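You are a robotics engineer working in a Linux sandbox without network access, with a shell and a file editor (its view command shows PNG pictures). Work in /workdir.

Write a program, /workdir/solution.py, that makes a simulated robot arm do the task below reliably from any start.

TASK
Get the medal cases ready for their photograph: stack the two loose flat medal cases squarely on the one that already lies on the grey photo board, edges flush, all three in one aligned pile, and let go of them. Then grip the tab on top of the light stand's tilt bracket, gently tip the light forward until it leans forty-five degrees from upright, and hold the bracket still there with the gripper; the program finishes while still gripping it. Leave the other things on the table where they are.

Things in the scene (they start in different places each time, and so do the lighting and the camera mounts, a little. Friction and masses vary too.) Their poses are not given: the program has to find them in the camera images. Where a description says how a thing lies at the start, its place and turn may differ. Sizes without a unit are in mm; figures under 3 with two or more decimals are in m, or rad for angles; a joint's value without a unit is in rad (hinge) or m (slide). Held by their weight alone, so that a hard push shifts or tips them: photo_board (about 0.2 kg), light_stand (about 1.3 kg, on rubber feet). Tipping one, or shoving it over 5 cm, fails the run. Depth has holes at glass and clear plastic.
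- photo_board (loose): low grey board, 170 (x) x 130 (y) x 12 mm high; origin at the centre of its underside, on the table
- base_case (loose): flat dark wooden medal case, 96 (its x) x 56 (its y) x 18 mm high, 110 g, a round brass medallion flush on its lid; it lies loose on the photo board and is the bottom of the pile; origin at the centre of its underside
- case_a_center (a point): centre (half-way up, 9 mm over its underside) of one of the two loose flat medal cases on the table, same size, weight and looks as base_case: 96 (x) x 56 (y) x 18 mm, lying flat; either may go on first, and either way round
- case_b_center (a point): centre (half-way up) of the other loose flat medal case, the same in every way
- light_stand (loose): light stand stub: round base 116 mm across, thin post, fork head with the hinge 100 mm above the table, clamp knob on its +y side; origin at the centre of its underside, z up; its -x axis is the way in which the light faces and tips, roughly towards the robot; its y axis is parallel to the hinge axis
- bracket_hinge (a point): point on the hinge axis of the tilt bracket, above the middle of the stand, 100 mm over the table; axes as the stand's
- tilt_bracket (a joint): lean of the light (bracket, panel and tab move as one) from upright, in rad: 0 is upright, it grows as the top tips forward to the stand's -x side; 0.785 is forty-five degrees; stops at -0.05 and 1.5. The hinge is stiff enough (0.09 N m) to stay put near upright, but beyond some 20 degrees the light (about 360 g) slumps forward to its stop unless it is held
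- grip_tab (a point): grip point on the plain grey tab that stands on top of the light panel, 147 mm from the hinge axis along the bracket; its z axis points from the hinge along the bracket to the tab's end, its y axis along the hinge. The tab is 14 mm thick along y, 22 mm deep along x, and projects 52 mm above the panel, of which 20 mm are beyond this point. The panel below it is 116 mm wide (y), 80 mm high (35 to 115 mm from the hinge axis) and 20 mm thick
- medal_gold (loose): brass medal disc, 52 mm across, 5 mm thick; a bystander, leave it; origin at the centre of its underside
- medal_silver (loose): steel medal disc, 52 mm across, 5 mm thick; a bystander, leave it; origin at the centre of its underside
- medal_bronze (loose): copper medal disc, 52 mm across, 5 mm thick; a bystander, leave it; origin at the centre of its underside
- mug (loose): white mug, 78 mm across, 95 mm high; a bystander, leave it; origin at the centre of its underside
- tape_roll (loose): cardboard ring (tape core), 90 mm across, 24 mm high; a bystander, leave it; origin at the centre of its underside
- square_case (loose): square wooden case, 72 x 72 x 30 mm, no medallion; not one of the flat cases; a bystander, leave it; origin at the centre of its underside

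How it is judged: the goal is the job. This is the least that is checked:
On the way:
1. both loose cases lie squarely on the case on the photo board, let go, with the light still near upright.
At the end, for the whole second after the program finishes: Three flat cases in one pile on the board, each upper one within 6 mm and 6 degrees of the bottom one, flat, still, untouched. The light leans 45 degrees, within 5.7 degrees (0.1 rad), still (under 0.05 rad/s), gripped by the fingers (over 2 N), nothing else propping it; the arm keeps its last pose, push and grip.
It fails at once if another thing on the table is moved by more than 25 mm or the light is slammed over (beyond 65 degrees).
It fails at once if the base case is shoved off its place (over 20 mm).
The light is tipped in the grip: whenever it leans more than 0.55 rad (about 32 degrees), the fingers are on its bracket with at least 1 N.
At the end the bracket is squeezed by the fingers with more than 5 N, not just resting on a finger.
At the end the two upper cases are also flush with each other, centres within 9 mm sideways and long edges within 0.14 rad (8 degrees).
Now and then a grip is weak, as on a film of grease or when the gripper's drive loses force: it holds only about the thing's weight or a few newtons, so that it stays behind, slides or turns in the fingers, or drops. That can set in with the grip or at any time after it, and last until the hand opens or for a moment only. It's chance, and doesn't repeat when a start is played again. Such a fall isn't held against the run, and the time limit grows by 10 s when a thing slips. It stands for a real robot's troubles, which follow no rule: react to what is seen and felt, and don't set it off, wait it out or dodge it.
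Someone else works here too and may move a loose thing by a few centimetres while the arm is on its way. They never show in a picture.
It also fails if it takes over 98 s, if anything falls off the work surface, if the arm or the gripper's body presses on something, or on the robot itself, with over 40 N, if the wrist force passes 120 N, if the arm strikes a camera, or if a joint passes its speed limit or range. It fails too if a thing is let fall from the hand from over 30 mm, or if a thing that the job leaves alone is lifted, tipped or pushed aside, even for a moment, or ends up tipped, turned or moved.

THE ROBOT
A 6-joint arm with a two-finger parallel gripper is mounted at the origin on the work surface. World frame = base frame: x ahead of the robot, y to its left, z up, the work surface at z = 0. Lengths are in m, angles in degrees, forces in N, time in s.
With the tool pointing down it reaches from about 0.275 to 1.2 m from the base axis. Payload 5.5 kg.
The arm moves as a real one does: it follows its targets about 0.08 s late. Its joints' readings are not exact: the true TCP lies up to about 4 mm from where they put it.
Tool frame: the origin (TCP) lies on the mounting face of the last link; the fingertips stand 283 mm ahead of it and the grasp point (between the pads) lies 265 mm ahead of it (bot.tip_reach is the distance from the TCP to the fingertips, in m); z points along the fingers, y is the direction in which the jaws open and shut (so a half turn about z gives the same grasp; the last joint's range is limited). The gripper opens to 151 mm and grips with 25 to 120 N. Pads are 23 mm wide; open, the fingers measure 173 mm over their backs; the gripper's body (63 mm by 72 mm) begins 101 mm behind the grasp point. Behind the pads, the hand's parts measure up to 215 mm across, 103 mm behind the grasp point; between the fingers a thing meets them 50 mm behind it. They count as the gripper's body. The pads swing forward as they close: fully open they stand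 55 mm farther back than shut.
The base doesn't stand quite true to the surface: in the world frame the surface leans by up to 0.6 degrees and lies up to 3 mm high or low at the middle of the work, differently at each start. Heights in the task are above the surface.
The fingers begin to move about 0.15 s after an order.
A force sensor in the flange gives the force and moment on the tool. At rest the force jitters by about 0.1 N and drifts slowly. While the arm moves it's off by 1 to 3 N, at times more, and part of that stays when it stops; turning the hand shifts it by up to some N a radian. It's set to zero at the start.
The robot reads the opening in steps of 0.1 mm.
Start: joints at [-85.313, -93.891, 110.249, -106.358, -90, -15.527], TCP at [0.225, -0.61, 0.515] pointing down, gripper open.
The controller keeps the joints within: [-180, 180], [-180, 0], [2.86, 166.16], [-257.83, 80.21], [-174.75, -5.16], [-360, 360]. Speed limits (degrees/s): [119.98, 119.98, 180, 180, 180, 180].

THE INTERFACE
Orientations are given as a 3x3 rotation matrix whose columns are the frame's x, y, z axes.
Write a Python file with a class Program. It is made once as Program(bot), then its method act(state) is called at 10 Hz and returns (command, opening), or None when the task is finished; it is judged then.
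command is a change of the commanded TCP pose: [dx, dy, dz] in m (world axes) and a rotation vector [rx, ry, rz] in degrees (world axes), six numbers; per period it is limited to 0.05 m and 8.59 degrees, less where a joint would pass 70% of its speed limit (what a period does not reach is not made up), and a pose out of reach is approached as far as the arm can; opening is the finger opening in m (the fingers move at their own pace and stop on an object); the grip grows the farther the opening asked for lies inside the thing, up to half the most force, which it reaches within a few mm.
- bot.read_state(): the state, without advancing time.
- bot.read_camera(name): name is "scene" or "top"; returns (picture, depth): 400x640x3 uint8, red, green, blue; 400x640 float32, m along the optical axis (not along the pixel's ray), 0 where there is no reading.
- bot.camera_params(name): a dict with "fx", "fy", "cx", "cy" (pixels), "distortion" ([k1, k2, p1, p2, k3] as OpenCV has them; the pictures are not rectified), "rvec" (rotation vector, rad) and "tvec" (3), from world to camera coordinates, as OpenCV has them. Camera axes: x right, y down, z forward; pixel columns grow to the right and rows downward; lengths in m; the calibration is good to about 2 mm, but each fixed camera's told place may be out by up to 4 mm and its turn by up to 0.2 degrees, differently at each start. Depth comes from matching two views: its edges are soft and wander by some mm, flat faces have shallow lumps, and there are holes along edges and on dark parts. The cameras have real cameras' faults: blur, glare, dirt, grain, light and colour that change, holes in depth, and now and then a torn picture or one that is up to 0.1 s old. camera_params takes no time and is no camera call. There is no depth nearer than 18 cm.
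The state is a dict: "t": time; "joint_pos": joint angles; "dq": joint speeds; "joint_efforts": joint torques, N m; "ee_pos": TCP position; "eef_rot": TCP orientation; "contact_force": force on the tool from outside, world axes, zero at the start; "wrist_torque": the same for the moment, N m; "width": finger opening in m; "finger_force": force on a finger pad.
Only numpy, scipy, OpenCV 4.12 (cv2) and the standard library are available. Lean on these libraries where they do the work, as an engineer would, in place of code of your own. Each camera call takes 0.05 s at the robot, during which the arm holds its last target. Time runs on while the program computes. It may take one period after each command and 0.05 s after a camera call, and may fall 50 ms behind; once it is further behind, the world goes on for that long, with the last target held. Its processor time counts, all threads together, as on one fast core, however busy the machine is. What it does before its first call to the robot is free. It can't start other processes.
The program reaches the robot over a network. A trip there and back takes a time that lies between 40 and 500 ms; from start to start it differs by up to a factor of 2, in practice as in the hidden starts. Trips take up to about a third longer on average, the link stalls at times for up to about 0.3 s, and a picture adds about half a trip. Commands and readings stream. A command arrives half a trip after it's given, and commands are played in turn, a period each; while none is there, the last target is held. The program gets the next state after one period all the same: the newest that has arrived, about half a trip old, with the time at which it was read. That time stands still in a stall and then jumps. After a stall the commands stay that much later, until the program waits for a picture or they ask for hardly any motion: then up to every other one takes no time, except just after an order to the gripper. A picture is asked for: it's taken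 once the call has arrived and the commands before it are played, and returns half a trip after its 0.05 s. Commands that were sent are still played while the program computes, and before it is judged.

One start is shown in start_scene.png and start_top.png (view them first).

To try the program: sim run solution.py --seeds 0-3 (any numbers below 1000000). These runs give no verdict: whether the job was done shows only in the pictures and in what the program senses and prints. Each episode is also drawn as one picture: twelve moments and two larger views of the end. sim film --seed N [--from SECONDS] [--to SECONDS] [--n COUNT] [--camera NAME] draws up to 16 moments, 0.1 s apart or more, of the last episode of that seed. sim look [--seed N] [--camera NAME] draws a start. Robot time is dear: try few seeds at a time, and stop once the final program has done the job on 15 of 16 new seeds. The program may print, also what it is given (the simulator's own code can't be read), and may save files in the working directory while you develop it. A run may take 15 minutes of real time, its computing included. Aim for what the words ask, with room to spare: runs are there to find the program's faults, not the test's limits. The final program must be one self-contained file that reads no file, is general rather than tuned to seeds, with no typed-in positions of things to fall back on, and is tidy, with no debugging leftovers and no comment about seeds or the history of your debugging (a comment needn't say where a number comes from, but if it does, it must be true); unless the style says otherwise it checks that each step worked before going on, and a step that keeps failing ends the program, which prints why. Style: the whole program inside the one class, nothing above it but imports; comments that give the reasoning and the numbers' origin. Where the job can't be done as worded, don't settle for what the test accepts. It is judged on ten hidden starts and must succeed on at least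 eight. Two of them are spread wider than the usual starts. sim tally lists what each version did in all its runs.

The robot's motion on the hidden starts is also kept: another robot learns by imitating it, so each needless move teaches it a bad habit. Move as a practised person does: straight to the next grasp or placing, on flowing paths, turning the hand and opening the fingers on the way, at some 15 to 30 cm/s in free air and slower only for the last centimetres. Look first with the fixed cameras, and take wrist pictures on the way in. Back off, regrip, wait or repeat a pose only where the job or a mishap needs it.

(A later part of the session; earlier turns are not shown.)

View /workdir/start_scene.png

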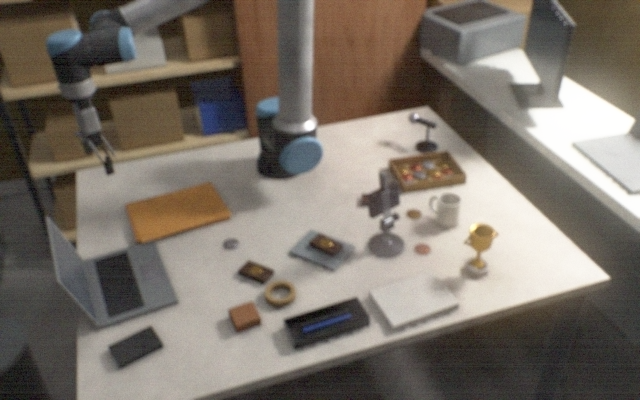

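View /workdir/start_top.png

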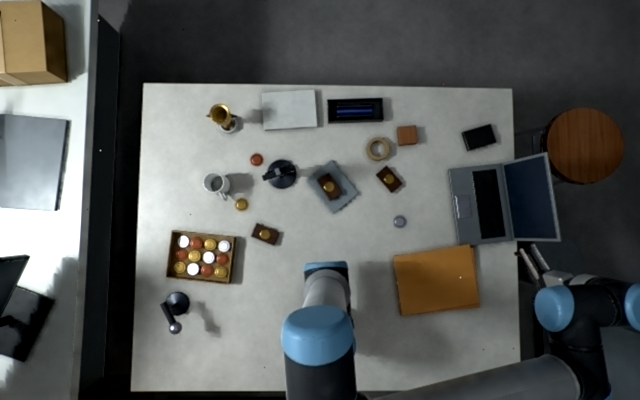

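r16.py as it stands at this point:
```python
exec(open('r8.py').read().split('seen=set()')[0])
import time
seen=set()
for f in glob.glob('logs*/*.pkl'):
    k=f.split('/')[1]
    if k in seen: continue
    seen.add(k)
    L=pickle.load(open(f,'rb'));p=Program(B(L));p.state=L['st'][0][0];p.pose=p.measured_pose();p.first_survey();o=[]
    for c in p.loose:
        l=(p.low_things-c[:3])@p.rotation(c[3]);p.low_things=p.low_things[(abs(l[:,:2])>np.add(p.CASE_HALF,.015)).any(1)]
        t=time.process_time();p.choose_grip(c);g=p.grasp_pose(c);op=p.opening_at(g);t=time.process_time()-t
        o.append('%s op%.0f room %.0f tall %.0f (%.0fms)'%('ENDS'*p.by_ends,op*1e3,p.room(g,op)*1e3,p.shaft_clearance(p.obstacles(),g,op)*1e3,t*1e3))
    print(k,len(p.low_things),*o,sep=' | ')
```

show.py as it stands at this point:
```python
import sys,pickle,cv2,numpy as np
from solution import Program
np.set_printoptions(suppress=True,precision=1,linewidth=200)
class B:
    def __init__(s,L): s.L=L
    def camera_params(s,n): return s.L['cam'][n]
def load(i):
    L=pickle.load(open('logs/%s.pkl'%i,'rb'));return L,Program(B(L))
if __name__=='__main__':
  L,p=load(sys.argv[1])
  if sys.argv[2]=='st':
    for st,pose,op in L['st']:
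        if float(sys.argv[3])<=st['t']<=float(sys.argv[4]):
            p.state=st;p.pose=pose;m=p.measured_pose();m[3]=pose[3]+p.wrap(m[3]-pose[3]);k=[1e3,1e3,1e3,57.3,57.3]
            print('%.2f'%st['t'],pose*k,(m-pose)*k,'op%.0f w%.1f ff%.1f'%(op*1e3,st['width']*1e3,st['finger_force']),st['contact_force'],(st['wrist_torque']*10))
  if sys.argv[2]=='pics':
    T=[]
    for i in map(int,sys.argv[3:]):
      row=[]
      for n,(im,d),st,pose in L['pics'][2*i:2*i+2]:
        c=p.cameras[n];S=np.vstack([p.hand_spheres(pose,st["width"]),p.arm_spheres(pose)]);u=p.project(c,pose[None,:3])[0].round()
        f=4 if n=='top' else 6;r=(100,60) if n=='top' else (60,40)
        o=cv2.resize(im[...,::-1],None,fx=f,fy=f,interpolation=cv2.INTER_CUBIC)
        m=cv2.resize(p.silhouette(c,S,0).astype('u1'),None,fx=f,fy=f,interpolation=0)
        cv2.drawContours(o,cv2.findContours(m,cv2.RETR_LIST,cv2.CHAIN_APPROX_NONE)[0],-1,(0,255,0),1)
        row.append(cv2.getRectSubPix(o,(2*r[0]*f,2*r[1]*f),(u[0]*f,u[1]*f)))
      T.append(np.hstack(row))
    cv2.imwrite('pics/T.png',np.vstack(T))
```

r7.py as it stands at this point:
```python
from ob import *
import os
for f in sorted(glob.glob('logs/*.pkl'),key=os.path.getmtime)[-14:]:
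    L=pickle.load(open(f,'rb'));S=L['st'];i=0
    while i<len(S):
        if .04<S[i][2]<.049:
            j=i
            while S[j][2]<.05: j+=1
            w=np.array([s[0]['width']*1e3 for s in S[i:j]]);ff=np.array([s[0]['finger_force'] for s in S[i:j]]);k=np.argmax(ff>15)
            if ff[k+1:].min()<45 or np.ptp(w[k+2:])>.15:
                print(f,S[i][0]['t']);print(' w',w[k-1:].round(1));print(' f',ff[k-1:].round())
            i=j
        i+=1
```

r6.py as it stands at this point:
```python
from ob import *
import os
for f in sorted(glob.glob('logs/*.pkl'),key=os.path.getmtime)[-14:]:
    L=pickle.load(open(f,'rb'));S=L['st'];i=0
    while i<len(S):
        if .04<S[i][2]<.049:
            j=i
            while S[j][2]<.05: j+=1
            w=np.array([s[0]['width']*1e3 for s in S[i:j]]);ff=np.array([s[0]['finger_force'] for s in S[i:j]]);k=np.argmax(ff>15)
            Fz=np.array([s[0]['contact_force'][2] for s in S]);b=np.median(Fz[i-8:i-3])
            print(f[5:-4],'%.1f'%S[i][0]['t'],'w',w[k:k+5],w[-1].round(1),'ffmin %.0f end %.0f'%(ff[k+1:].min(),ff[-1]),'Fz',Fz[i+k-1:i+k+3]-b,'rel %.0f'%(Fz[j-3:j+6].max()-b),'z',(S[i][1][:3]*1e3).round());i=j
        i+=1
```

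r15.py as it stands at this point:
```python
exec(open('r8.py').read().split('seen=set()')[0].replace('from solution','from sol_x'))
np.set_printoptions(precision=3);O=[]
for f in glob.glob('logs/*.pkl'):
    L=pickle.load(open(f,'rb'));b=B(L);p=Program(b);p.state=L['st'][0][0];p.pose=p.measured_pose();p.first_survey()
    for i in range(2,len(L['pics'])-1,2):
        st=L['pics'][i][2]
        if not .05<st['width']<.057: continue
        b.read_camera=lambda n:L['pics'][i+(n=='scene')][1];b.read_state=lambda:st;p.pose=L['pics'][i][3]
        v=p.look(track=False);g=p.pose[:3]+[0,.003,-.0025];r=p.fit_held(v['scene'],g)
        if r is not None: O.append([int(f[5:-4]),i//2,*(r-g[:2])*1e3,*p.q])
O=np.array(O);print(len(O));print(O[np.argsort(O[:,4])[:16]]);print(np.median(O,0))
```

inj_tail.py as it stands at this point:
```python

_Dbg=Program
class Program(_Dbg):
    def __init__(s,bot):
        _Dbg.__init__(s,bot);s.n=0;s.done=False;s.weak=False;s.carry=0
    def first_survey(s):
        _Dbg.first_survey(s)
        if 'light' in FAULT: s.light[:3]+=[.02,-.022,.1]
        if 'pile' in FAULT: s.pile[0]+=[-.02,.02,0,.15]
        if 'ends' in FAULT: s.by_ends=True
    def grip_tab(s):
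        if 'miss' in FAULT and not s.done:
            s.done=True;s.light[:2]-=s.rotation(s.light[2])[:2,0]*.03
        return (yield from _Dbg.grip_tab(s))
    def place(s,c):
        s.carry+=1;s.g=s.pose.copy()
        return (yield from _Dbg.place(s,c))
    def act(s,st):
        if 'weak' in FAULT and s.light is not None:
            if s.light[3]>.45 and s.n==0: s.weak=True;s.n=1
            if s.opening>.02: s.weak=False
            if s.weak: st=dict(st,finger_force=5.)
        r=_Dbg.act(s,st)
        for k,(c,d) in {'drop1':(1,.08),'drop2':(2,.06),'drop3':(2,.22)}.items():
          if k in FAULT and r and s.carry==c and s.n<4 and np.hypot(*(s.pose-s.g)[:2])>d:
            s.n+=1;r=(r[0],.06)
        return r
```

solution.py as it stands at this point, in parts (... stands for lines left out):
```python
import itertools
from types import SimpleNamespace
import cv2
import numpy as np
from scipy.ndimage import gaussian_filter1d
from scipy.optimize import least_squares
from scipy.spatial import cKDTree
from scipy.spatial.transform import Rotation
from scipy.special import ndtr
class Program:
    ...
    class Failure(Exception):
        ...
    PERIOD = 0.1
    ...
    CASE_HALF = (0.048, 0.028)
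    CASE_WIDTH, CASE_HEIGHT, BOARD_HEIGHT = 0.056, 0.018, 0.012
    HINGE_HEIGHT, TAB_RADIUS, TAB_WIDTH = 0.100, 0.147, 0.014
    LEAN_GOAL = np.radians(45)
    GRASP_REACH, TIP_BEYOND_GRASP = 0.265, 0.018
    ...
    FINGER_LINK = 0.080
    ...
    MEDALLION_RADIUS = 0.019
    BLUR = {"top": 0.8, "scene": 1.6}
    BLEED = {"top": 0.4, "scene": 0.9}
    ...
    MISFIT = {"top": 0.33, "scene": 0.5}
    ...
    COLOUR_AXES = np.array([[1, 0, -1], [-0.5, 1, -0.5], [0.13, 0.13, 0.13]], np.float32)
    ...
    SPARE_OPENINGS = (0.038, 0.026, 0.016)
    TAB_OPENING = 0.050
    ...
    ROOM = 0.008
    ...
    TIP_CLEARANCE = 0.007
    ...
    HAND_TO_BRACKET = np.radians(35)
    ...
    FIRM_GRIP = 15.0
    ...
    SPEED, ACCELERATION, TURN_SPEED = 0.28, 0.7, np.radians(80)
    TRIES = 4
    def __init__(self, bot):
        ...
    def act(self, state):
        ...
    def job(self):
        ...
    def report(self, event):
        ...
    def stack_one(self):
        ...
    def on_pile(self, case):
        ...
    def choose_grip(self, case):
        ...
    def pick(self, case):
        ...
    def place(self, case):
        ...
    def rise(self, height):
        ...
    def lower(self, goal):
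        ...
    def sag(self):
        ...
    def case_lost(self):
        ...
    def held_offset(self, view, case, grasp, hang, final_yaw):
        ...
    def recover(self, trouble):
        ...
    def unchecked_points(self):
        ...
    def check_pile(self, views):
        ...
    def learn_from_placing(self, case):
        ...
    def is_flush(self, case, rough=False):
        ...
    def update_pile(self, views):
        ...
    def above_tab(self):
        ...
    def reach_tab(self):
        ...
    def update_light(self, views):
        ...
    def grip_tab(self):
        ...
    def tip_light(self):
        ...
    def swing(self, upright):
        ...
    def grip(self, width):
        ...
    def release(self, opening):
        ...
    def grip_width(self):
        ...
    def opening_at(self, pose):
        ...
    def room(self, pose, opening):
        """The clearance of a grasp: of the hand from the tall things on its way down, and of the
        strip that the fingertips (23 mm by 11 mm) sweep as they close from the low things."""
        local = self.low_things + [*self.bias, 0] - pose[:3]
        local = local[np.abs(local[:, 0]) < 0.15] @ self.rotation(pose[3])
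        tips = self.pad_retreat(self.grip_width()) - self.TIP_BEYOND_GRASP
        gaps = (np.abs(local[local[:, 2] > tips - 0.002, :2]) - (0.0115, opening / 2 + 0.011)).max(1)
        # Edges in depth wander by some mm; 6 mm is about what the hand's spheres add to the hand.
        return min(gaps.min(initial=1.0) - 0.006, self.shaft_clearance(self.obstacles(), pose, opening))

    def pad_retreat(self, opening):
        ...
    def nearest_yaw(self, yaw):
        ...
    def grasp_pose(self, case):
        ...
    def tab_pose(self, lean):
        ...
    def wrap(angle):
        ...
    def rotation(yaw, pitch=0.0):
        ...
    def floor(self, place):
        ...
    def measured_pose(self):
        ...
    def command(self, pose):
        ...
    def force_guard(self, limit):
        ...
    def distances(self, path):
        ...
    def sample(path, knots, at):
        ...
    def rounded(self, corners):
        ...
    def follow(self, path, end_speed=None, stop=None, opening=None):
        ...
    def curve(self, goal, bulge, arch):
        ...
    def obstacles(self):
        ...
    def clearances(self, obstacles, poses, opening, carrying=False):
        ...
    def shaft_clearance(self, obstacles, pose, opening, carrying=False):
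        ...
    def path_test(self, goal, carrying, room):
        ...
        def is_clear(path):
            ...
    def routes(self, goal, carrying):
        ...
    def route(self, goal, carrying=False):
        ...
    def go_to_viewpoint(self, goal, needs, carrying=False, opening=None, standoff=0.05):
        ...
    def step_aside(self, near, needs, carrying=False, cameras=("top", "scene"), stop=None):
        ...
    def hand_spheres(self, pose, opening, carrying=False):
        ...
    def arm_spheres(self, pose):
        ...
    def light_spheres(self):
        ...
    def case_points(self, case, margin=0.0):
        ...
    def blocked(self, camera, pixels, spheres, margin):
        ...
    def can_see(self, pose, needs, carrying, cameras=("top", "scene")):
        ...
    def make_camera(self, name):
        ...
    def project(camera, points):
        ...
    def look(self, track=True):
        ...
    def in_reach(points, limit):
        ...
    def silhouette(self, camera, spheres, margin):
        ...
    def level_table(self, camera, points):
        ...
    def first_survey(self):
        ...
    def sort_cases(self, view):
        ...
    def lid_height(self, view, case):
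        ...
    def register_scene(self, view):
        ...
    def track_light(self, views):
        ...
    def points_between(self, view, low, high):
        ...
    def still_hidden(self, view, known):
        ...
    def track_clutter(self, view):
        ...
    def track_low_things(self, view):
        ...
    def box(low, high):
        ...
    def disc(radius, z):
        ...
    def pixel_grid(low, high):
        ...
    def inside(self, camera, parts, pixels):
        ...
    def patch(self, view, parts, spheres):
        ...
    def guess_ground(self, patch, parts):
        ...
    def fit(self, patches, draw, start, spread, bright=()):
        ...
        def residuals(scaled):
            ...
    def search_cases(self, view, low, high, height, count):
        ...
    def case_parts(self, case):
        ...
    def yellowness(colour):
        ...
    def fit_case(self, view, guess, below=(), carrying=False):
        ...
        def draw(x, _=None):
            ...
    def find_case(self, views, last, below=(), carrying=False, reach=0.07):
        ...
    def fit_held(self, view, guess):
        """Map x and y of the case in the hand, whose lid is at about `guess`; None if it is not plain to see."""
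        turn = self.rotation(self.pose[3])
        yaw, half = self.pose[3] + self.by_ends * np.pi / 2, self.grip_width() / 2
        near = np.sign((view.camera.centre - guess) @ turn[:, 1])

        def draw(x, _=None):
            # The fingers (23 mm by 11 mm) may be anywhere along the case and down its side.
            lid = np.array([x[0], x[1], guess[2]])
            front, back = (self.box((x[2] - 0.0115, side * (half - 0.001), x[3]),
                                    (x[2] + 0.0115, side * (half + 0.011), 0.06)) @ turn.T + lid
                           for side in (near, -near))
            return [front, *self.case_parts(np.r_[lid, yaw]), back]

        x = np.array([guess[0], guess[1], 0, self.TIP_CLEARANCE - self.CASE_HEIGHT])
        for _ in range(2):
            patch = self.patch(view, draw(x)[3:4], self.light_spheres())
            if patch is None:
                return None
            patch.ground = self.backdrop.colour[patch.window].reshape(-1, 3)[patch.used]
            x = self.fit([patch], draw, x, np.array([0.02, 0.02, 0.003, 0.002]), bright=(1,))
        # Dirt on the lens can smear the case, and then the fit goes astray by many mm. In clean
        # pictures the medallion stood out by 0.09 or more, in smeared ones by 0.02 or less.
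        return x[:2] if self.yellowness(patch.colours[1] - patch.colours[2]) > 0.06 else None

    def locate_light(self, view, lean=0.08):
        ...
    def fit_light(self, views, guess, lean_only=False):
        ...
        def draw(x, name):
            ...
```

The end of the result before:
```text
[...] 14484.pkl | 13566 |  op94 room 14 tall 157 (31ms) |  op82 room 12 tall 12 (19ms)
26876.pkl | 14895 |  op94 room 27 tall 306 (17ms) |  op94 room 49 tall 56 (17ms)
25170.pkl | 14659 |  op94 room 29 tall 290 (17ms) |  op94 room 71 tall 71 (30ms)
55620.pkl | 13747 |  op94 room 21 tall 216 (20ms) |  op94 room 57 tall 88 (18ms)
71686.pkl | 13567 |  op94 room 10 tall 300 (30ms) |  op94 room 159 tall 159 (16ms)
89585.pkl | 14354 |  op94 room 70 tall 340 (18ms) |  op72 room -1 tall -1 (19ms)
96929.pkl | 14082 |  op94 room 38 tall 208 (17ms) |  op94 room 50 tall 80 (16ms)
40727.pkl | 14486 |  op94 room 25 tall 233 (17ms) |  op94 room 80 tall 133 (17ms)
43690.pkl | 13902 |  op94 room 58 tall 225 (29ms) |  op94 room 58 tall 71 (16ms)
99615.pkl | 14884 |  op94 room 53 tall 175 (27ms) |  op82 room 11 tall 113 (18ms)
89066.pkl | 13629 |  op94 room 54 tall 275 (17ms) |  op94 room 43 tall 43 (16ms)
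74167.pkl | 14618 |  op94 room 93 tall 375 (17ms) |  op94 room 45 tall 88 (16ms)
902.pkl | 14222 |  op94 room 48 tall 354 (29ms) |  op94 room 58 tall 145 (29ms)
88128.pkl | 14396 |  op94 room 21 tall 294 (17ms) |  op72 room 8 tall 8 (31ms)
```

```bash
cd /workdir && python - <<'E'
exec(open('ed.py').read())
B('''        tips = self.pad_retreat(self.grip_width()) - self.TIP''','''        # Edges in depth wander by some mm; 6''','''        # What counts lies beside the case or pile, and above the tips by more than depth's noise.
        tips = self.pad_retreat(self.grip_width()) - self.TIP_BEYOND_GRASP
        local = local[(local[:, 2] > tips + 0.003) & (np.abs(local[:, 1]) > self.grip_width() / 2 + 0.012)]
        gaps = (np.abs(local[:, :2]) - (0.0115, opening / 2 + 0.011)).max(1)
''')
W()
E
python r16.py | grep -e ENDS -e op72 -e op82; cat solution.py dbg_tail.py > dbg.py; for n in 48 55 51; do sim run dbg.py --seeds $n | grep -v -e drawn -e '^1 run' & done; wait
```

```text
34385.pkl | 15066 |  op82 room 12 tall 216 (18ms) |  op94 room 53 tall 53 (16ms)
14484.pkl | 13566 |  op94 room 17 tall 157 (30ms) |  op82 room 12 tall 12 (19ms)
89585.pkl | 14354 |  op94 room 70 tall 340 (18ms) | ENDS op134 room 26 tall 26 (18ms)
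99615.pkl | 14884 |  op94 room 53 tall 175 (19ms) |  op82 room 11 tall 113 (32ms)
88128.pkl | 14396 |  op94 room 21 tall 294 (17ms) | ENDS op134 room 14 tall 66 (29ms)
seed 51: ran (26.12 s, 1.6 s of it while the program computed)
  peaks (forces smoothed over 0.04 s; joint_speed as a share of its limit): {'wrist_N': 14.39, 'joint_speed': 0.34}
  printed:
    pick 60652 4.4833 [ 587.07 -264.83   20.68   12.17] vp54@4.0
    LOG | 60652 | vp54@4.0 | vp133@7.0 | held [-0.9  7.4] | vp176@11.0 | FLUSH [1.  0.3] -1.2 | vp78@15.6 | NOTFOUND | held None | vp0@19.9 | FLUSH [1.8 1.5] -1.2 | lean -
    end 24.4 bias [ 3.43 -7.06] ff 60 swing F [ 8.1  8.  15. ] light [630.8 148.7  19.6  45. ]
seed 48: ran (25.17 s, 1.63 s of it while the program computed)
  peaks (forces smoothed over 0.04 s; joint_speed as a share of its limit): {'wrist_N': 20.16, 'joint_speed': 0.41}; upsets: ['case_a was moved 16 mm at 2.5 s']
  printed:
    pick 81933 3.7333 [ 635.4  -250.07   18.5   166.79] vp81@3.4 MOVED(scene)@3.7 [13. 12. -0.  4.]
    LOG | 81933 | vp81@3.4 | MOVED(scene)@3.7 [13. 12. -0.  4.] | vp116@6.6 | held None | vp184@10.5 | FLUSH [ 1.4 -0.3] 1.1 | vp76@14.7 | SAG held [-4.3  1.3] | vp0@18.6 | FLUSH(scene) [ 4.5 -2. ] -0.8 | lean 45.7
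    end 23.3 bias [-1.35 -0.33] ff 60 swing F [ 7.2  2.7 13.2] light [673.9 117.  -29.4  45. ]
seed 55: ran (25.49 s, 1.7 s of it while the program computed)
  peaks (forces smoothed over 0.04 s; joint_speed as a share of its limit): {'wrist_N': 28.13, 'joint_speed': 0.45}; upsets: ['case_a was moved 21 mm at 2.9 s']
  printed:
    pick 59766 4.0 [ 507.58 -204.55   17.83  132.76] vp55@3.7 MOVED(scene)@4.0 [10. 19. -0.  9.]
    LOG | 59766 | vp55@3.7 | MOVED(scene)@4.0 [10. 19. -0.  9.] | vp109@7.1 | held [-5.   4.1] | vp162@11.2 | FLUSH [-2.2  0.3] -1.6 | vp70@15.1 | held [-5.6  2.4] | vp0@19.3 | FLUSH(scene) [-0.5 -1.4] 1.5 | lean -
    end 23.9 bias [ 4.82 -5.08] ff 60 swing F [4.  3.8 7.6] light [624.  211.   10.3  45. ]
```

```bash
cd /workdir && python show.py 81933 pics 2 4 5; python r7.py | grep -A2 81933; python r6.py | tail -6; sed 's/^        # Dirt on the lens can/        c=patch.colours;k=c[1]-c[2];self.q=(k[0]+2*k[1],c[2][0],c[2][2],c[0][2],np.linalg.norm((patch.cover[3]>.9)@(patch.ground+c[-3]-c[2]))\/(patch.cover[3]>.9).sum(),np.sqrt((patch.error**2).sum(1).mean()),*(1e3*x[2:]));return x[:2]\n&/' solution.py > sol_x.py; sed -i 's/if not .05<st\[.width.\]<.057: continue/p.by_ends=.09<st["width"]<.097 and st["finger_force"]>5\n        if not (.05<st["width"]<.057 or p.by_ends): continue/' r15.py; python r15.py | head -9
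```

View /workdir/pics/T.png

```text
logs/81933.pkl 12.4917
 w [70.4 53.9 53.2 53.1 54.9 55.  55.  55.  55.  55.  55.  55.  55.  55.  55.  55.  55.  55.  55.  55.  55.  55.  55.  55.  55.  55.  55.  55.  55. ]
 f [ 0. 48. 63. 63. 25. 22. 22. 22. 22. 22. 22. 22. 22. 22. 22. 22. 22. 22. 22. 22. 22. 22. 22. 22. 22. 22. 22. 22. 22.]
14064 4.6 w [53.2 53.2 53.1 53.1 53.1] 53.1 ffmin 63 end 63 Fz [-0.6 16.3  8.8 -2.4] rel 0 z [ 493. -264.   20.]
14064 16.1 w [53.3 53.3 53.3 53.3 53.3] 53.3 ffmin 63 end 63 Fz [ 0.  13.   8.8 -2.2] rel 0 z [513. 246.  22.]
60652 5.3 w [54.8 53.1 53.1 53.1 53.1] 53.1 ffmin 63 end 63 Fz [ 0.2 36.3  8.3 -2.4] rel 0 z [ 587. -265.   23.]
60652 12.9 w [53.1 53.1 53.  53.  53. ] 53.0 ffmin 62 end 63 Fz [ 3.1  9.4  9.4 -2.4] rel -0 z [494. 275.  20.]
81933 12.5 w [53.9 53.2 53.1 54.9 55. ] 55.0 ffmin 22 end 22 Fz [ 0.6 27.8  9.1 -1.9] rel 1 z [592. 237.  17.]
59766 13.0 w [53.4 53.4 53.3 53.3 53.3] 53.3 ffmin 62 end 63 Fz [ 0.2 17.6 11.3 -2.3] rel 0 z [395. 206.  20.]
55
[[60652.        4.       -9.674    -2.59     -0.02     -0.003     0.285     0.221     0.054     0.025    -2.981    -8.716]
 [55620.        4.       10.383    -1.634    -0.01     -0.012     0.309     0.047     0.054     0.099   -27.752    -9.734]
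 [81933.        2.       -8.045    -1.731     0.029     0.097     0.148     0.098     0.214     0.041     0.456    -7.677]
 [55620.        7.      -11.108    -0.876     0.033     0.117     0.129     0.077     0.243     0.046     7.014    -8.943]
 [25170.        4.       -1.353     5.367     0.094     0.06      0.157     0.035     0.243     0.026     2.574   -13.766]
 [37127.        4.        1.023    -0.626     0.094     0.181     0.139     0.122     0.322     0.036    -0.393    -9.389]
 [25170.        2.       -5.855     5.422     0.108     0.067     0.155     0.137     0.207     0.027    -5.336   -11.795]
 [ 7797.        4.       -1.484     7.232     0.133     0.121     0.139     0.099     0.328     0.027     6.702   -10.842]
```

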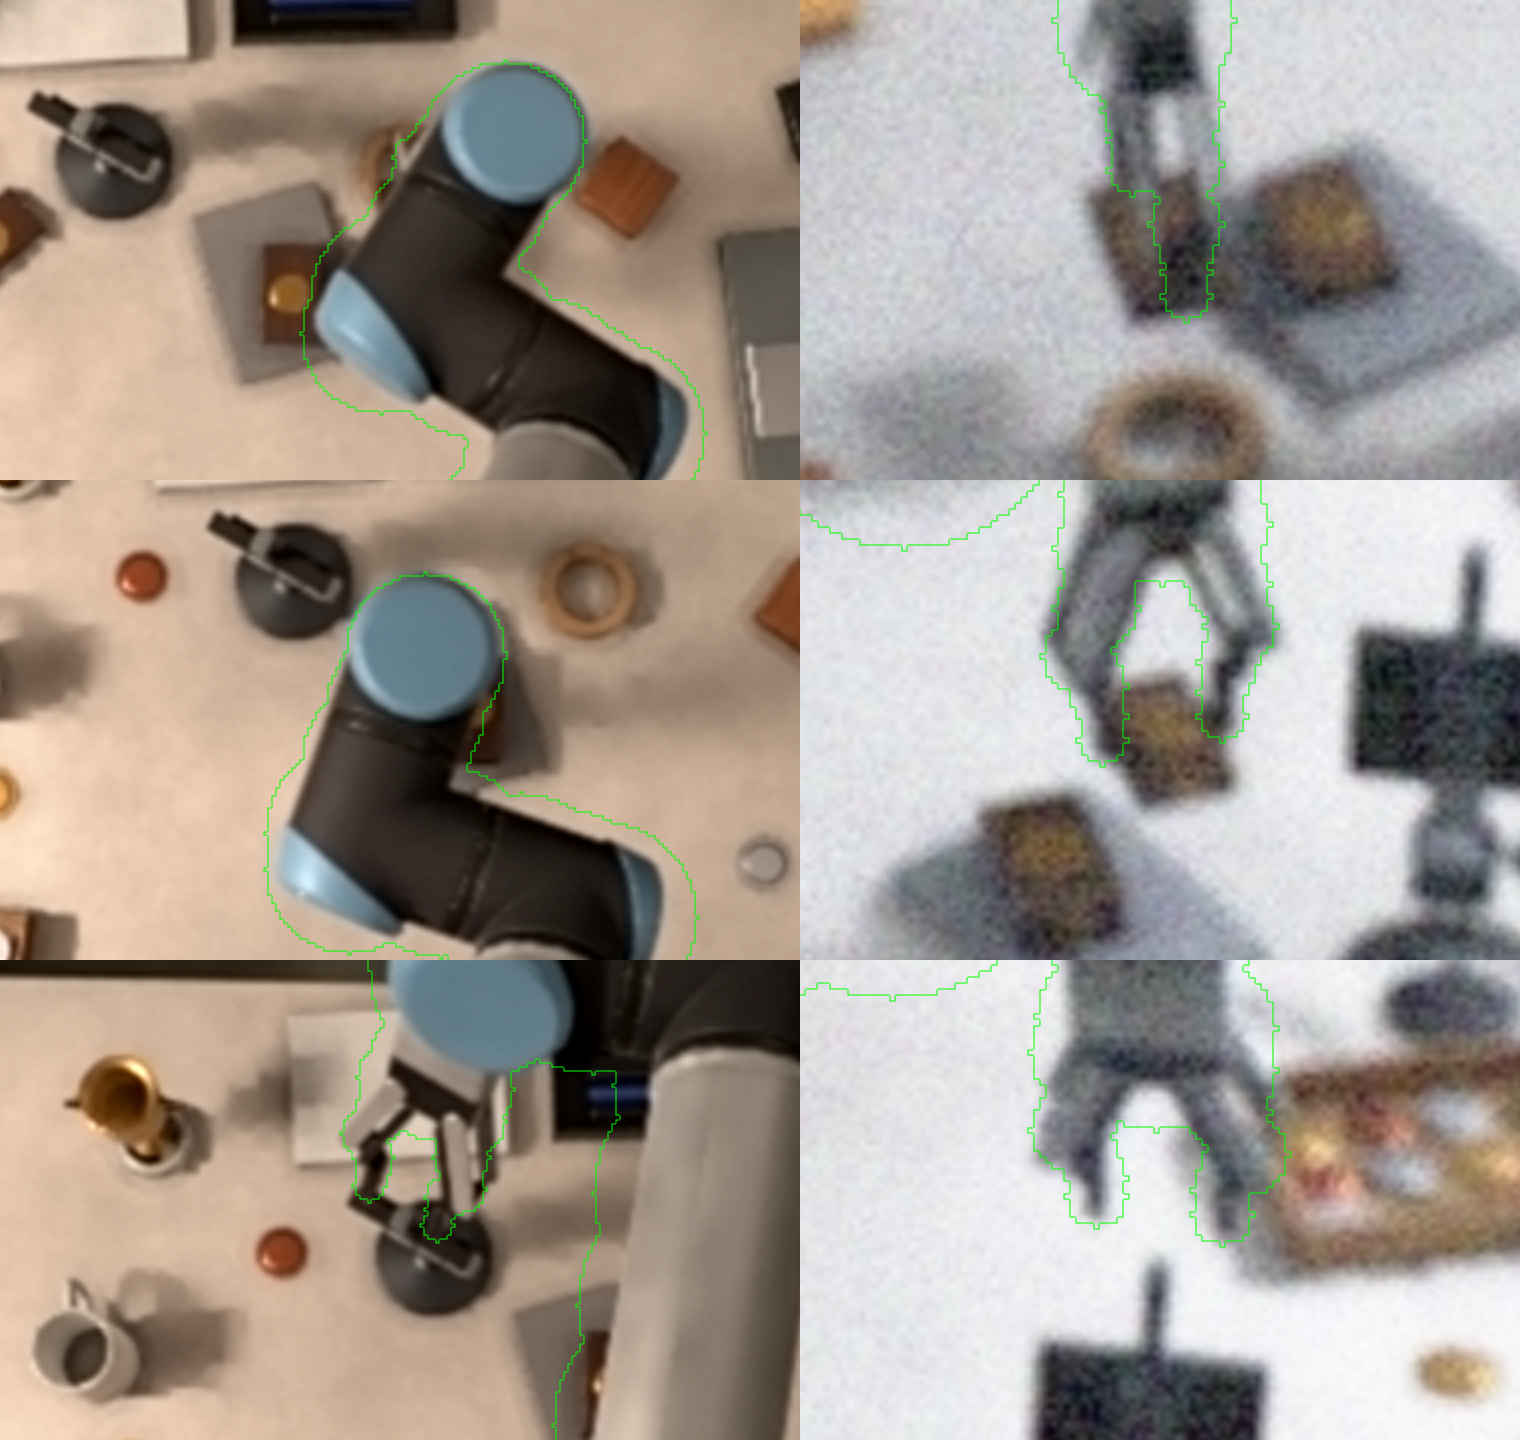

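```bash
cd /workdir && python - <<'E'
exec(open('ed.py').read())
R('''        # Dirt on the lens can smear the case, and then the fit goes astray by many mm. In clean
        # pictures the medallion stood out by 0.09 or more, in smeared ones by 0.02 or less.''','''        # If dirt on the lens or a finger hides the medallion, the fit goes astray by many mm. In plain
        # view it stood out by 0.09 or more, and otherwise by about 0.03 or less.''')
W()
s=open('inj_tail.py').read()
s=s.replace("        if 'ends' in FAULT: s.by_ends=True\n","""    def held_offset(s,v,*a):
        r=_Dbg.held_offset(s,v,*a)
        if 'off' in FAULT and v is not None: r=r+([.005,-.005] if s.carry==1 else [-.003,.007])
        return r
""")
open('inj_tail.py','w').write(s)
E
t(){ (echo "FAULT='$1'"; cat solution.py dbg_tail.py inj_tail.py) > inj_$1.py; sim run inj_$1.py --seeds $2 | grep -v -e drawn -e '^1 run' -e pick; }
t off 44; t drop3 34; t drop1 46; t '' 19
```

```text
seed 44: ran (39.29 s, 2.27 s of it while the program computed)
  peaks (forces smoothed over 0.04 s; joint_speed as a share of its limit): {'wrist_N': 17.95, 'joint_speed': 0.49}
  printed:
    10.7 s: the case is not flush; setting it again
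    25.1 s: the pile does not look flush; looking again
    LOG | 30327 | vp54@3.5 | vp118@6.8 | held [ 0.4 -1.8] | vp173@10.4 | MOVED(top)@10.7 [-4.  4. -0.  2.] | FLUSH [-4.3  4.3] 1.6 | vp166@15.8 | FLUSH [-0.9  0.8] -1.2 | vp64@20.4 | NOTFOUND | SAG held [-0.4  4.7] | vp0@24.7 | MOVED(scene)@25.1 [ 5. -7.  0.  1.] | FLUSH(scene) [ 4.9 -6.1] 0.5 | FLUSH [ 2.8 -3.7] 0.9 | vp0@33.2 | FLUSH(scene) [ 1.7 -1.5] -0.4 | lean -
    end 37.6 bias [-0.29 -4.23] ff 60 swing F [7.3 4.  8.2] light [656.5 144.5  -0.8  45. ]
seed 34: ran (34.63 s, 2.11 s of it while the program computed)
  peaks (forces smoothed over 0.04 s; joint_speed as a share of its limit): {'wrist_N': 18.63, 'joint_speed': 0.5}
  printed:
    13.5 s: the case fell from the fingers; looking again
    17.9 s: the case is not squarely between the fingers; looking again
    LOG | 55620 | vp55@3.2 | vp103@5.9 | held [-1.2 -0.1] | vp52@9.8 | FLUSH [-0.7  0.3] -0.2 | vp89@13.2 | FLUSH [-0.2  0.6] -1.0 | FLUSH [-0.7  0.3] 0.0 | vp86@23.4 | held None | vp0@28.0 | FLUSH(scene) [1.8 0.1] 1.6 | lean 45.0
    end 32.8 bias [-0.04 -0.95] ff 60 swing F [4.  3.4 7.3] light [541.9 -10.4 -19.2  45. ]
seed 46: ran (30.78 s, 1.94 s of it while the program computed)
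  peaks (forces smoothed over 0.04 s; joint_speed as a share of its limit): {'wrist_N': 14.87, 'joint_speed': 0.38}
  printed:
    7.0 s: the case fell from the fingers; looking again
    LOG | 50227 | vp55@3.3 | vp128@6.4 | vp127@11.4 | held [2.3 0.7] | vp187@15.4 | FLUSH [-2.2 -0.6] -0.4 | vp76@20.3 | held [ 0.7 -0.2] | vp0@24.5 | FLUSH(scene) [ 0.1 -0.7] 0.4 | lean 44.1
    end 28.8 bias [-0.47 -1.29] ff 59 swing F [ 5.4  3.1 13.9] light [553.6 171.   -4.9  45. ]
seed 19: ran (26.65 s, 1.48 s of it while the program computed)
  peaks (forces smoothed over 0.04 s; joint_speed as a share of its limit): {'wrist_N': 18.34, 'joint_speed': 0.44}
  printed:
    LOG | 89585 | vp68@3.4 | vp105@7.3 | held [11.4  5.7] | vp183@10.6 | FLUSH [-1.1 -0.3] -2.5 | vp95@15.0 | held [-1.   0.1] | vp0@19.8 | FLUSH(scene) [2.  0.6] 1.5 | lean -
    end 24.8 bias [-3.26 -7.26] ff 60 swing F [ 2.6  6.3 11.3] light [628.5 196.8  12.8  45. ]
```

```bash
cd /workdir && sed -n 36,350p solution.py; awk 'length>119{print FILENAME": "FNR}' solution.py; python -m pyflakes solution.py
```

```text
    # Pads on 80 mm links fall back 54 mm at full opening; the task says 55 mm.
    FINGER_LINK = 0.080

    # Measured in the pictures: the medallion's radius, each camera's blur, and how far the
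    # bright table bleeds over the outline of a dark thing (both in pixels).
    MEDALLION_RADIUS = 0.019
    BLUR = {"top": 0.8, "scene": 1.6}
    BLEED = {"top": 0.4, "scene": 0.9}
    # Error left on a fitted lid, as a share of the medallion's contrast. Flat cases mostly leave
    # under 0.2 in the top pictures and under 0.45 in the scene pictures; the square case over 0.5.
    MISFIT = {"top": 0.33, "scene": 0.5}
    # Colours are compared as warmth, greenness and a weakened brightness, so that shadows on
    # the grey table and board count for little.
    COLOUR_AXES = np.array([[1, 0, -1], [-0.5, 1, -0.5], [0.13, 0.13, 0.13]], np.float32)

    # Nearly 20 mm to spare on either side of a case or the tab; less where something is close.
    SPARE_OPENINGS = (0.038, 0.026, 0.016)
    TAB_OPENING = 0.050
    # Clearance wanted around a grasp: until the arm is registered it may be off by this much.
    ROOM = 0.008
    # Table height (3 mm) and arm (4 mm) are uncertain; this still leaves 11 mm of pad on a case.
    TIP_CLEARANCE = 0.007
    # The hand grips the tab leaning away from the robot, so that it ends nearly upright. Were
    # it in line with the bracket, the wrist would end too close to the arm's base.
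    HAND_TO_BRACKET = np.radians(35)
    # A sound grip reads about 60 N and a weak one about 5 N.
    FIRM_GRIP = 15.0

    # A practised person's pace in free air: up to about 30 cm/s, reached in 0.4 s.
    SPEED, ACCELERATION, TURN_SPEED = 0.28, 0.7, np.radians(80)
    TRIES = 4

    def __init__(self, bot):
        self.bot = bot
        self.cameras = {name: self.make_camera(name) for name in self.BLUR}
        self.state = None
        self.pose = None                    # commanded hand pose
        self.opening = self.CASE_WIDTH + self.SPARE_OPENINGS[0]  # commanded opening
        self.by_ends = False                # grip the next case by its ends, not its sides
        self.rest_force = np.zeros(3)       # wrist force just before the last grip
        self.widths = {}                    # finger openings read since the last grip, by time
        self.table = None                   # z = table . (x, y, 1)
        self.clutter = np.empty((0, 4))     # spheres on the tall bystanders
        self.low_things = np.empty((0, 3))  # points on what the fingertips could land on
        self.pile, self.loose = [], []      # case poses; the pile from the bottom up
        self.let_go = None                  # hand pose at the last placing, until that is checked
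        self.resets = 0                     # times that a case was found not flush
        self.surveyed = False               # nothing has moved since all the cases were seen
        self.light = None
        self.backdrop = None                # first scene picture, with the cases' places in it
        # Arm frame minus map in x and y, with its covariance (about 4 mm at first).
        self.bias, self.bias_cov = np.zeros(2), np.eye(2) * 0.004 ** 2
        self.script = self.job()

    def act(self, state):
        self.state = state
        self.widths[state["t"]] = state["width"]
        try:
            return next(self.script, None)
        except self.Failure as failure:
            print(f"Stopped at {state['t']:.1f} s: {failure}")
            return None

    # ------------------------------------------------------------------ the job

    def job(self):
        self.pose = self.measured_pose()
        self.first_survey()
        for _ in range(3 + 2 * self.TRIES):
            if self.loose:
                yield from self.stack_one()
            elif (yield from self.reach_tab()):
                break
        else:
            raise self.Failure("the cases could not be set in a flush pile")
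        for _ in range(self.TRIES):
            if (yield from self.grip_tab()):
                break
            self.report("the tab is not between the fingers")
            yield from self.release(self.TAB_OPENING)
            yield from self.follow(self.rounded([self.pose, self.above_tab()]))
            self.update_light(self.look())
        else:
            raise self.Failure("the tab could not be gripped")
        yield from self.tip_light()

    def report(self, event):
        print(f"{self.state['t']:.1f} s: {event}")

    # ------------------------------------------------------------------ the cases

    def stack_one(self):
        """Moves the next loose case to the pile. After a mishap it only updates what lies where."""
        case = self.loose[0]
        # The case is no obstacle to its own grip; its outline in depth strays by 10 mm and more.
        local = (self.low_things - case[:3]) @ self.rotation(case[3])
        self.low_things = self.low_things[(np.abs(local[:, :2]) > np.add(self.CASE_HALF, 0.015)).any(1)]
        self.choose_grip(case)
        # Right after a survey from nearby there is nothing new to see on the way.
        if not (self.surveyed and (self.on_pile(case) or np.hypot(*(case[:2] - self.pose[:2])) < 0.25)):
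            goal = self.grasp_pose(case)
            self.opening = min(self.opening, self.opening_at(goal))
            yield from self.go_to_viewpoint(goal, [self.case_points(case)] + self.unchecked_points())
            views = self.look()
            if not (yield from self.check_pile(views)):
                return
            seen, camera = self.find_case(views, case)
            if seen is None:
                yield from self.recover("the case is not where it was")
                return
            # A small change in the scene picture is more likely that camera's error than a move.
            if camera == "top" or np.hypot(*(seen - case)[:2]) > 0.007 or abs(seen[3] - case[3]) > np.radians(8):
                case = seen
                self.choose_grip(case)
        self.loose[0], self.surveyed = case, False
        trouble = yield from self.pick(case)
        if not trouble:
            trouble = yield from self.place(self.loose.pop(0))
        if trouble:
            yield from self.recover(trouble)

    def on_pile(self, case):
        return np.hypot(*(case - self.pile[-1])[:2]) < 0.015

    def choose_grip(self, case):
        """By the sides, unless something crowds those, at the case or at the pile, more than the ends."""
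        rooms = []
        for by_ends in (False, True):
            self.by_ends = by_ends
            opening = self.grip_width() + self.SPARE_OPENINGS[1]
            places = case, self.pile[-1] + [0, 0, self.CASE_HEIGHT, 0]
            rooms.append(min(self.room(self.grasp_pose(place), opening) for place in places))
        self.by_ends = bool(rooms[0] < min(self.ROOM, rooms[1] - 0.003))

    def pick(self, case):
        """Grips a case where it lies; returns what went wrong, if anything."""
        goal = self.grasp_pose(case)
        self.opening = self.opening_at(goal)
        # Where a finger may touch something, it creeps: at 8 mm/s the guard, some 0.4 s late,
        # stops the stiff arm (20 N a mm) well short of the wrist's limit.
        end_speed = 0.06 if self.room(goal, self.opening) > 0 else 0.008
        if not (yield from self.follow(self.route(goal), end_speed=end_speed, stop=self.force_guard(12))):
            return "the fingers ran into something"
        if not (yield from self.grip(self.grip_width())):
            return "the case is not squarely between the fingers"
        return None

    def place(self, case):
        """Carries the case just gripped at `case` to the pile; returns what went wrong, if anything."""
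        grasp, view = self.pose.copy(), None
        # The pads swing forward as they squeeze, so the case hangs 0.7 mm lower once it is lifted.
        hang = grasp[2] - case[2] + 0.0007
        if self.on_pile(case):
            # The top camera has just measured this case and the bias, so a nudge needs no look.
            yield from self.rise(0.01)
        else:
            goal = self.grasp_pose(self.pile[-1] + [0, 0, self.CASE_HEIGHT, 0])
            yield from self.go_to_viewpoint(goal, [self.case_points(self.pile[-1])], carrying=True)
            if not self.case_lost():
                views = self.look()
                self.update_pile(views)
                view = views["scene"]
        if not self.case_lost():
            # Aiming at the mean of the cases below keeps the top one flush with both.
            target = np.mean(self.pile, axis=0)
            target[2] = self.pile[-1][2] + self.CASE_HEIGHT
            goal = self.grasp_pose(target)
            offset = self.held_offset(view, case, grasp, hang + self.sag(), goal[3])
            # The height of contact is known to about 1 mm, and the arm is stiff (some 20 N a mm):
            # letting go 1.5 mm short of it is gentler than feeling for the pile through the delay.
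            goal[:3] = *(target[:2] - offset), target[2] + hang + 0.0015
            yield from self.lower(goal)
            # A case that hangs askew touches early. Higher up, letting go would be a drop.
            if not self.case_lost() and np.linalg.norm((self.pose - goal)[:3]) > 0.02:
                yield from self.lower(grasp + [0, 0, 0.002, 0, 0])
                return "the case met something on its way and was put back"
        if self.case_lost():
            if np.hypot(*(self.measured_pose() - grasp)[:2]) > 0.02:
                return "the case fell from the fingers"
            self.report("the case stayed behind")
            self.loose.insert(0, case)
            yield from self.release(self.opening_at(grasp))
            return None
        self.let_go = self.pose.copy()
        yield from self.release(self.opening_at(goal))
        if self.by_ends:
            # The next opening is narrower than the case is long, so the fingers rise clear first.
            yield from self.rise(0.03)
        self.pile.append(target)
        return None

    def rise(self, height):
        yield from self.follow(self.rounded([self.pose, self.pose + [0, 0, height, 0, 0]]))

    def lower(self, goal):
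        """Takes the held case down to the goal, unless it is lost or touches something first."""
        bump, sag = self.force_guard(10), None
        while sag != self.sag() and not (self.case_lost() or bump()):
            sag = self.sag()
            yield from self.follow(self.route(goal + [0, 0, sag, 0, 0], carrying=True), end_speed=0.04,
                                   stop=lambda: self.case_lost() or bump() or sag != self.sag())

    def sag(self):
        """How far the held case has slid down the pads. A sound grip keeps its width within 0.2 mm;
        where it did not, the case was found to hang 3 to 5 mm lower."""
        widths = list(self.widths.values())[1:]
        return 0.004 if widths and np.ptp(widths) > 0.00035 else 0.0

    def case_lost(self):
        """The fingers have closed to their order, which is 8 mm inside the case, on nothing."""
        return self.state["width"] < self.grip_width() - 0.006 and self.state["finger_force"] < 1

    def held_offset(self, view, case, grasp, hang, final_yaw):
        """Map position of the held case minus the hand's position, once the hand has its final yaw."""
        then, now, final = (self.rotation(yaw)[:2, 0] for yaw in (grasp[3], self.pose[3], final_yaw))
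        # The jaws centre the case between them; along them it stays as it was picked. So the
        # offset is linear in the arm's bias, and seeing it is a Kalman update of that bias.
        slope = np.outer(now, then) - np.eye(2)
        expected = now * (then @ (case[:2] - grasp[:2])) + slope @ self.bias
        seen = None if view is None else self.fit_held(view, np.r_[self.pose[:2] + expected, self.pose[2] - hang])
        offset = expected
        if seen is not None:
            # Against the top camera's view of the case once placed, this measurement scattered by
            # 1.6 mm along the line of sight and 1 mm across it, and read 0.9 mm to the left.
            # An error in a sagged case's height shows as one along the line of sight.
            sight = self.rotation(np.arctan2(*(view.camera.centre[:2] - seen)[::-1]))[:2, :2]
            surprise = seen + sight @ [0, 0.0009] - self.pose[:2] - expected
            noise = sight @ np.diag([0.0016 + 0.6 * self.sag(), 0.001]) ** 2 @ sight.T
            # The bias itself changes by a mm or two from one side of the table to the other.
            doubt = slope @ self.bias_cov @ slope.T + np.eye(2) * 0.002 ** 2
            weight = np.linalg.inv(doubt + noise)
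            across = np.array([-now[1], now[0]])
            if surprise @ weight @ surprise < 3.5 ** 2:
                offset = expected + doubt @ weight @ surprise
                gain = self.bias_cov @ slope.T @ weight
                self.bias = self.bias + gain @ surprise
                self.bias_cov = self.bias_cov - gain @ slope @ self.bias_cov
            elif (surprise @ across) ** 2 < 2.5 ** 2 * (across @ (doubt + noise) @ across):
                offset = expected + surprise  # it has slid along the pads
        return offset + (final - now) * (now @ (offset + self.bias))

    def recover(self, trouble):
        """Clears the top camera's view of the cases and finds them all again."""
        self.report(f"{trouble}; looking again")
        yield from self.release(self.opening_at(self.pose))
        places = self.loose + [self.pile[0]]
        needs = [self.case_points(place, 0.02) for place in places]
        if len(self.pile + self.loose) < 3:
            # A fallen case lies near the stretch that the hand covered during the delay.
            needs.append(self.case_points(np.r_[self.measured_pose()[:2], self.pile[0][2:]], 0.06))
        for _ in range(self.TRIES):
            yield from self.step_aside(np.r_[self.pose[:4], 0], needs, cameras=("top",))
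            view = self.look()["top"]
            if self.sort_cases(view):
                self.track_low_things(view)
                self.surveyed = True
                return
            needs.append(self.case_points(np.r_[self.pose[:2], self.pile[0][2:]], 0.04))
        raise self.Failure(f"{trouble}, and the three cases are not all to be seen")

    def unchecked_points(self):
        return [] if self.let_go is None else [self.case_points(self.pile[-1])]

    def check_pile(self, views):
        """Is the case placed last flush? If not, it counts as loose again."""
        if self.let_go is None:
            return True
        seen, camera = self.find_case(views, self.pile[-1], below=self.pile[:-1])
        if camera == "top":
            self.learn_from_placing(seen)
        if camera == "top" and self.is_flush(seen):
            self.pile[-1][:2] = seen[:2]  # the jaws set its turn more exactly than it can be seen
        elif camera == "top" and self.on_pile(seen):
            self.report("the case is not flush; setting it again")
            self.pile.pop()
            self.loose.insert(0, seen)
            self.surveyed, self.resets = True, self.resets + 1
            return False
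        elif camera != "scene" or not self.is_flush(seen, rough=True):
            # The scene camera is too coarse to justify a regrip, and a case that is far off
            # may have tipped from the pile: the top camera has to decide.
            yield from self.recover("the pile does not look flush")
            return False
        self.let_go = None
        return True

    def learn_from_placing(self, case):
        """The jaws held the case centred as they let it go, so where the top camera sees it shows
        the bias across them, to about 1 mm. A change of over 12 mm is a mishap instead."""
        if self.let_go is not None:
            across = self.rotation(self.let_go[3])[:2, 1]
            change = across @ (self.let_go[:2] - case[:2] - self.bias)
            if abs(change) < 0.012:
                along = np.eye(2) - np.outer(across, across)
                self.bias = self.bias + change * across
                self.bias_cov = along @ self.bias_cov @ along + np.outer(across, across) * 0.001 ** 2
        self.let_go = None

    def is_flush(self, case, rough=False):
        """Well within the 6 mm and 6 degrees allowed, or just within after two resets. A rough view
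        (the scene camera's, which misjudges a pile's turn by up to 7 degrees) only shows mishaps."""
        offset, turn = (0.005, 9) if rough else (0.005, 5) if self.resets >= 2 else (0.0042, 4.5)
        return (np.hypot(*(case - self.pile[0])[:2]) < offset
                and abs(self.wrap(case[3] - self.pile[0][3])) < np.radians(turn))

    def update_pile(self, views):
        """Follows the pile if someone has moved it. Only the top camera can be trusted with a
        change of a few mm, which is then the top case's alone."""
        seen, camera = self.find_case(views, self.pile[-1], below=self.pile[:-1], carrying=True)
        if seen is None:
            return
        change = seen - self.pile[-1]
        if np.hypot(*change[:2]) > 0.009:
            self.report("the pile has been moved")
            self.pile = [case + change for case in self.pile]
```

```bash
cd /workdir && python - <<'E'
exec(open('ed.py').read())
R('''                yield from self.lower(grasp + [0, 0, 0.002, 0, 0])
''','''                back = self.route(grasp + [0, 0, 0.002 + self.sag(), 0, 0], carrying=True)
                yield from self.follow(back, end_speed=0.04)
''')
R('''where it did not, the case was found to hang 3 to 5 mm lower."""''','''where it did not, the force on landing showed the case to hang up to 5 mm lower."""''')
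W()
E
md5sum solution.py; sim run solution.py --seeds 60-67 | grep -v drawn; sim run solution.py --seeds 68-75 | grep -v drawn
```

```text
206a30ef9b05b2f03833f936040b679f  solution.py
seed 60: ran (24.35 s, 1.62 s of it while the program computed)
  peaks (forces smoothed over 0.04 s; joint_speed as a share of its limit): {'wrist_N': 16.36, 'joint_speed': 0.37}
seed 61: ran (25.5 s, 1.72 s of it while the program computed)
  peaks (forces smoothed over 0.04 s; joint_speed as a share of its limit): {'wrist_N': 16.24, 'joint_speed': 0.45}; upsets: ['case_a was moved 24 mm at 10.0 s']
seed 62: ran (26.48 s, 1.65 s of it while the program computed)
  peaks (forces smoothed over 0.04 s; joint_speed as a share of its limit): {'wrist_N': 15.51, 'joint_speed': 0.43}; upsets: ['case_a was moved 25 mm at 10.0 s']
seed 63: stopped at 32.91 s: the force at the wrist passed 120 N (32.91 s, 4.02 s of it while the program computed)
  peaks (forces smoothed over 0.04 s; joint_speed as a share of its limit): {'wrist_N': 122.6, 'joint_speed': 0.64}; upsets: ['case_a was moved 30 mm at 2.4 s']
  printed:
    19.1 s: the light has been moved
    21.6 s: the tab is not between the fingers
    22.9 s: the light has been moved
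    22.9 s: the light has been moved
    25.7 s: the tab is not between the fingers
    27.1 s: the light has been moved
    29.7 s: the tab is not between the fingers
    31.0 s: the light has been moved
seed 64: ran (26.08 s, 1.93 s of it while the program computed)
  peaks (forces smoothed over 0.04 s; joint_speed as a share of its limit): {'wrist_N': 15.3, 'joint_speed': 0.45}; upsets: ['case_a was moved 25 mm at 6.2 s']
  printed:
    12.1 s: the case stayed behind
seed 65: ran (24.83 s, 1.74 s of it while the program computed)
  peaks (forces smoothed over 0.04 s; joint_speed as a share of its limit): {'wrist_N': 16.2, 'joint_speed': 0.46}; upsets: ['case_a was moved 23 mm at 2.8 s']
seed 66: ran (26.62 s, 1.76 s of it while the program computed)
  peaks (forces smoothed over 0.04 s; joint_speed as a share of its limit): {'wrist_N': 15.88, 'joint_speed': 0.41}; upsets: ['case_a was moved 17 mm at 2.5 s']
seed 67: ran (33.82 s, 1.56 s of it while the program computed)
  peaks (forces smoothed over 0.04 s; joint_speed as a share of its limit): {'wrist_N': 20.11, 'joint_speed': 0.45}
  printed:
    12.2 s: the case is not flush; setting it again
8 run
seed 68: ran (29.42 s, 1.72 s of it while the program computed)
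  peaks (forces smoothed over 0.04 s; joint_speed as a share of its limit): {'wrist_N': 17.87, 'joint_speed': 0.42}; upsets: ['case_a was moved 26 mm at 3.0 s']
seed 69: ran (24.02 s, 1.66 s of it while the program computed)
  peaks (forces smoothed over 0.04 s; joint_speed as a share of its limit): {'wrist_N': 15.68, 'joint_speed': 0.43}; upsets: ['case_a was moved 24 mm at 7.6 s']
seed 70: ran (27.68 s, 1.8 s of it while the program computed)
  peaks (forces smoothed over 0.04 s; joint_speed as a share of its limit): {'wrist_N': 18.79, 'joint_speed': 0.38}; upsets: ['case_a was moved 34 mm at 2.6 s']
  printed:
    3.6 s: the case is not where it was; looking again
seed 71: ran (24.38 s, 1.72 s of it while the program computed)
  peaks (forces smoothed over 0.04 s; joint_speed as a share of its limit): {'wrist_N': 15.64, 'joint_speed': 0.33}; upsets: ['case_a was moved 26 mm at 2.2 s']
seed 72: ran (27.33 s, 1.46 s of it while the program computed)
  peaks (forces smoothed over 0.04 s; joint_speed as a share of its limit): {'wrist_N': 19.5, 'joint_speed': 0.48}; upsets: ['case_a was moved 23 mm at 2.7 s']
seed 73: ran (25.38 s, 1.62 s of it while the program computed)
  peaks (forces smoothed over 0.04 s; joint_speed as a share of its limit): {'wrist_N': 15.73, 'joint_speed': 0.44}
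seed 74: ran (26.17 s, 1.58 s of it while the program computed)
  peaks (forces smoothed over 0.04 s; joint_speed as a share of its limit): {'wrist_N': 14.56, 'joint_speed': 0.36}
seed 75: ran (25.77 s, 1.74 s of it while the program computed)
  peaks (forces smoothed over 0.04 s; joint_speed as a share of its limit): {'wrist_N': 17.17, 'joint_speed': 0.44}; upsets: ['case_a was moved 33 mm at 2.2 s']
8 run
```

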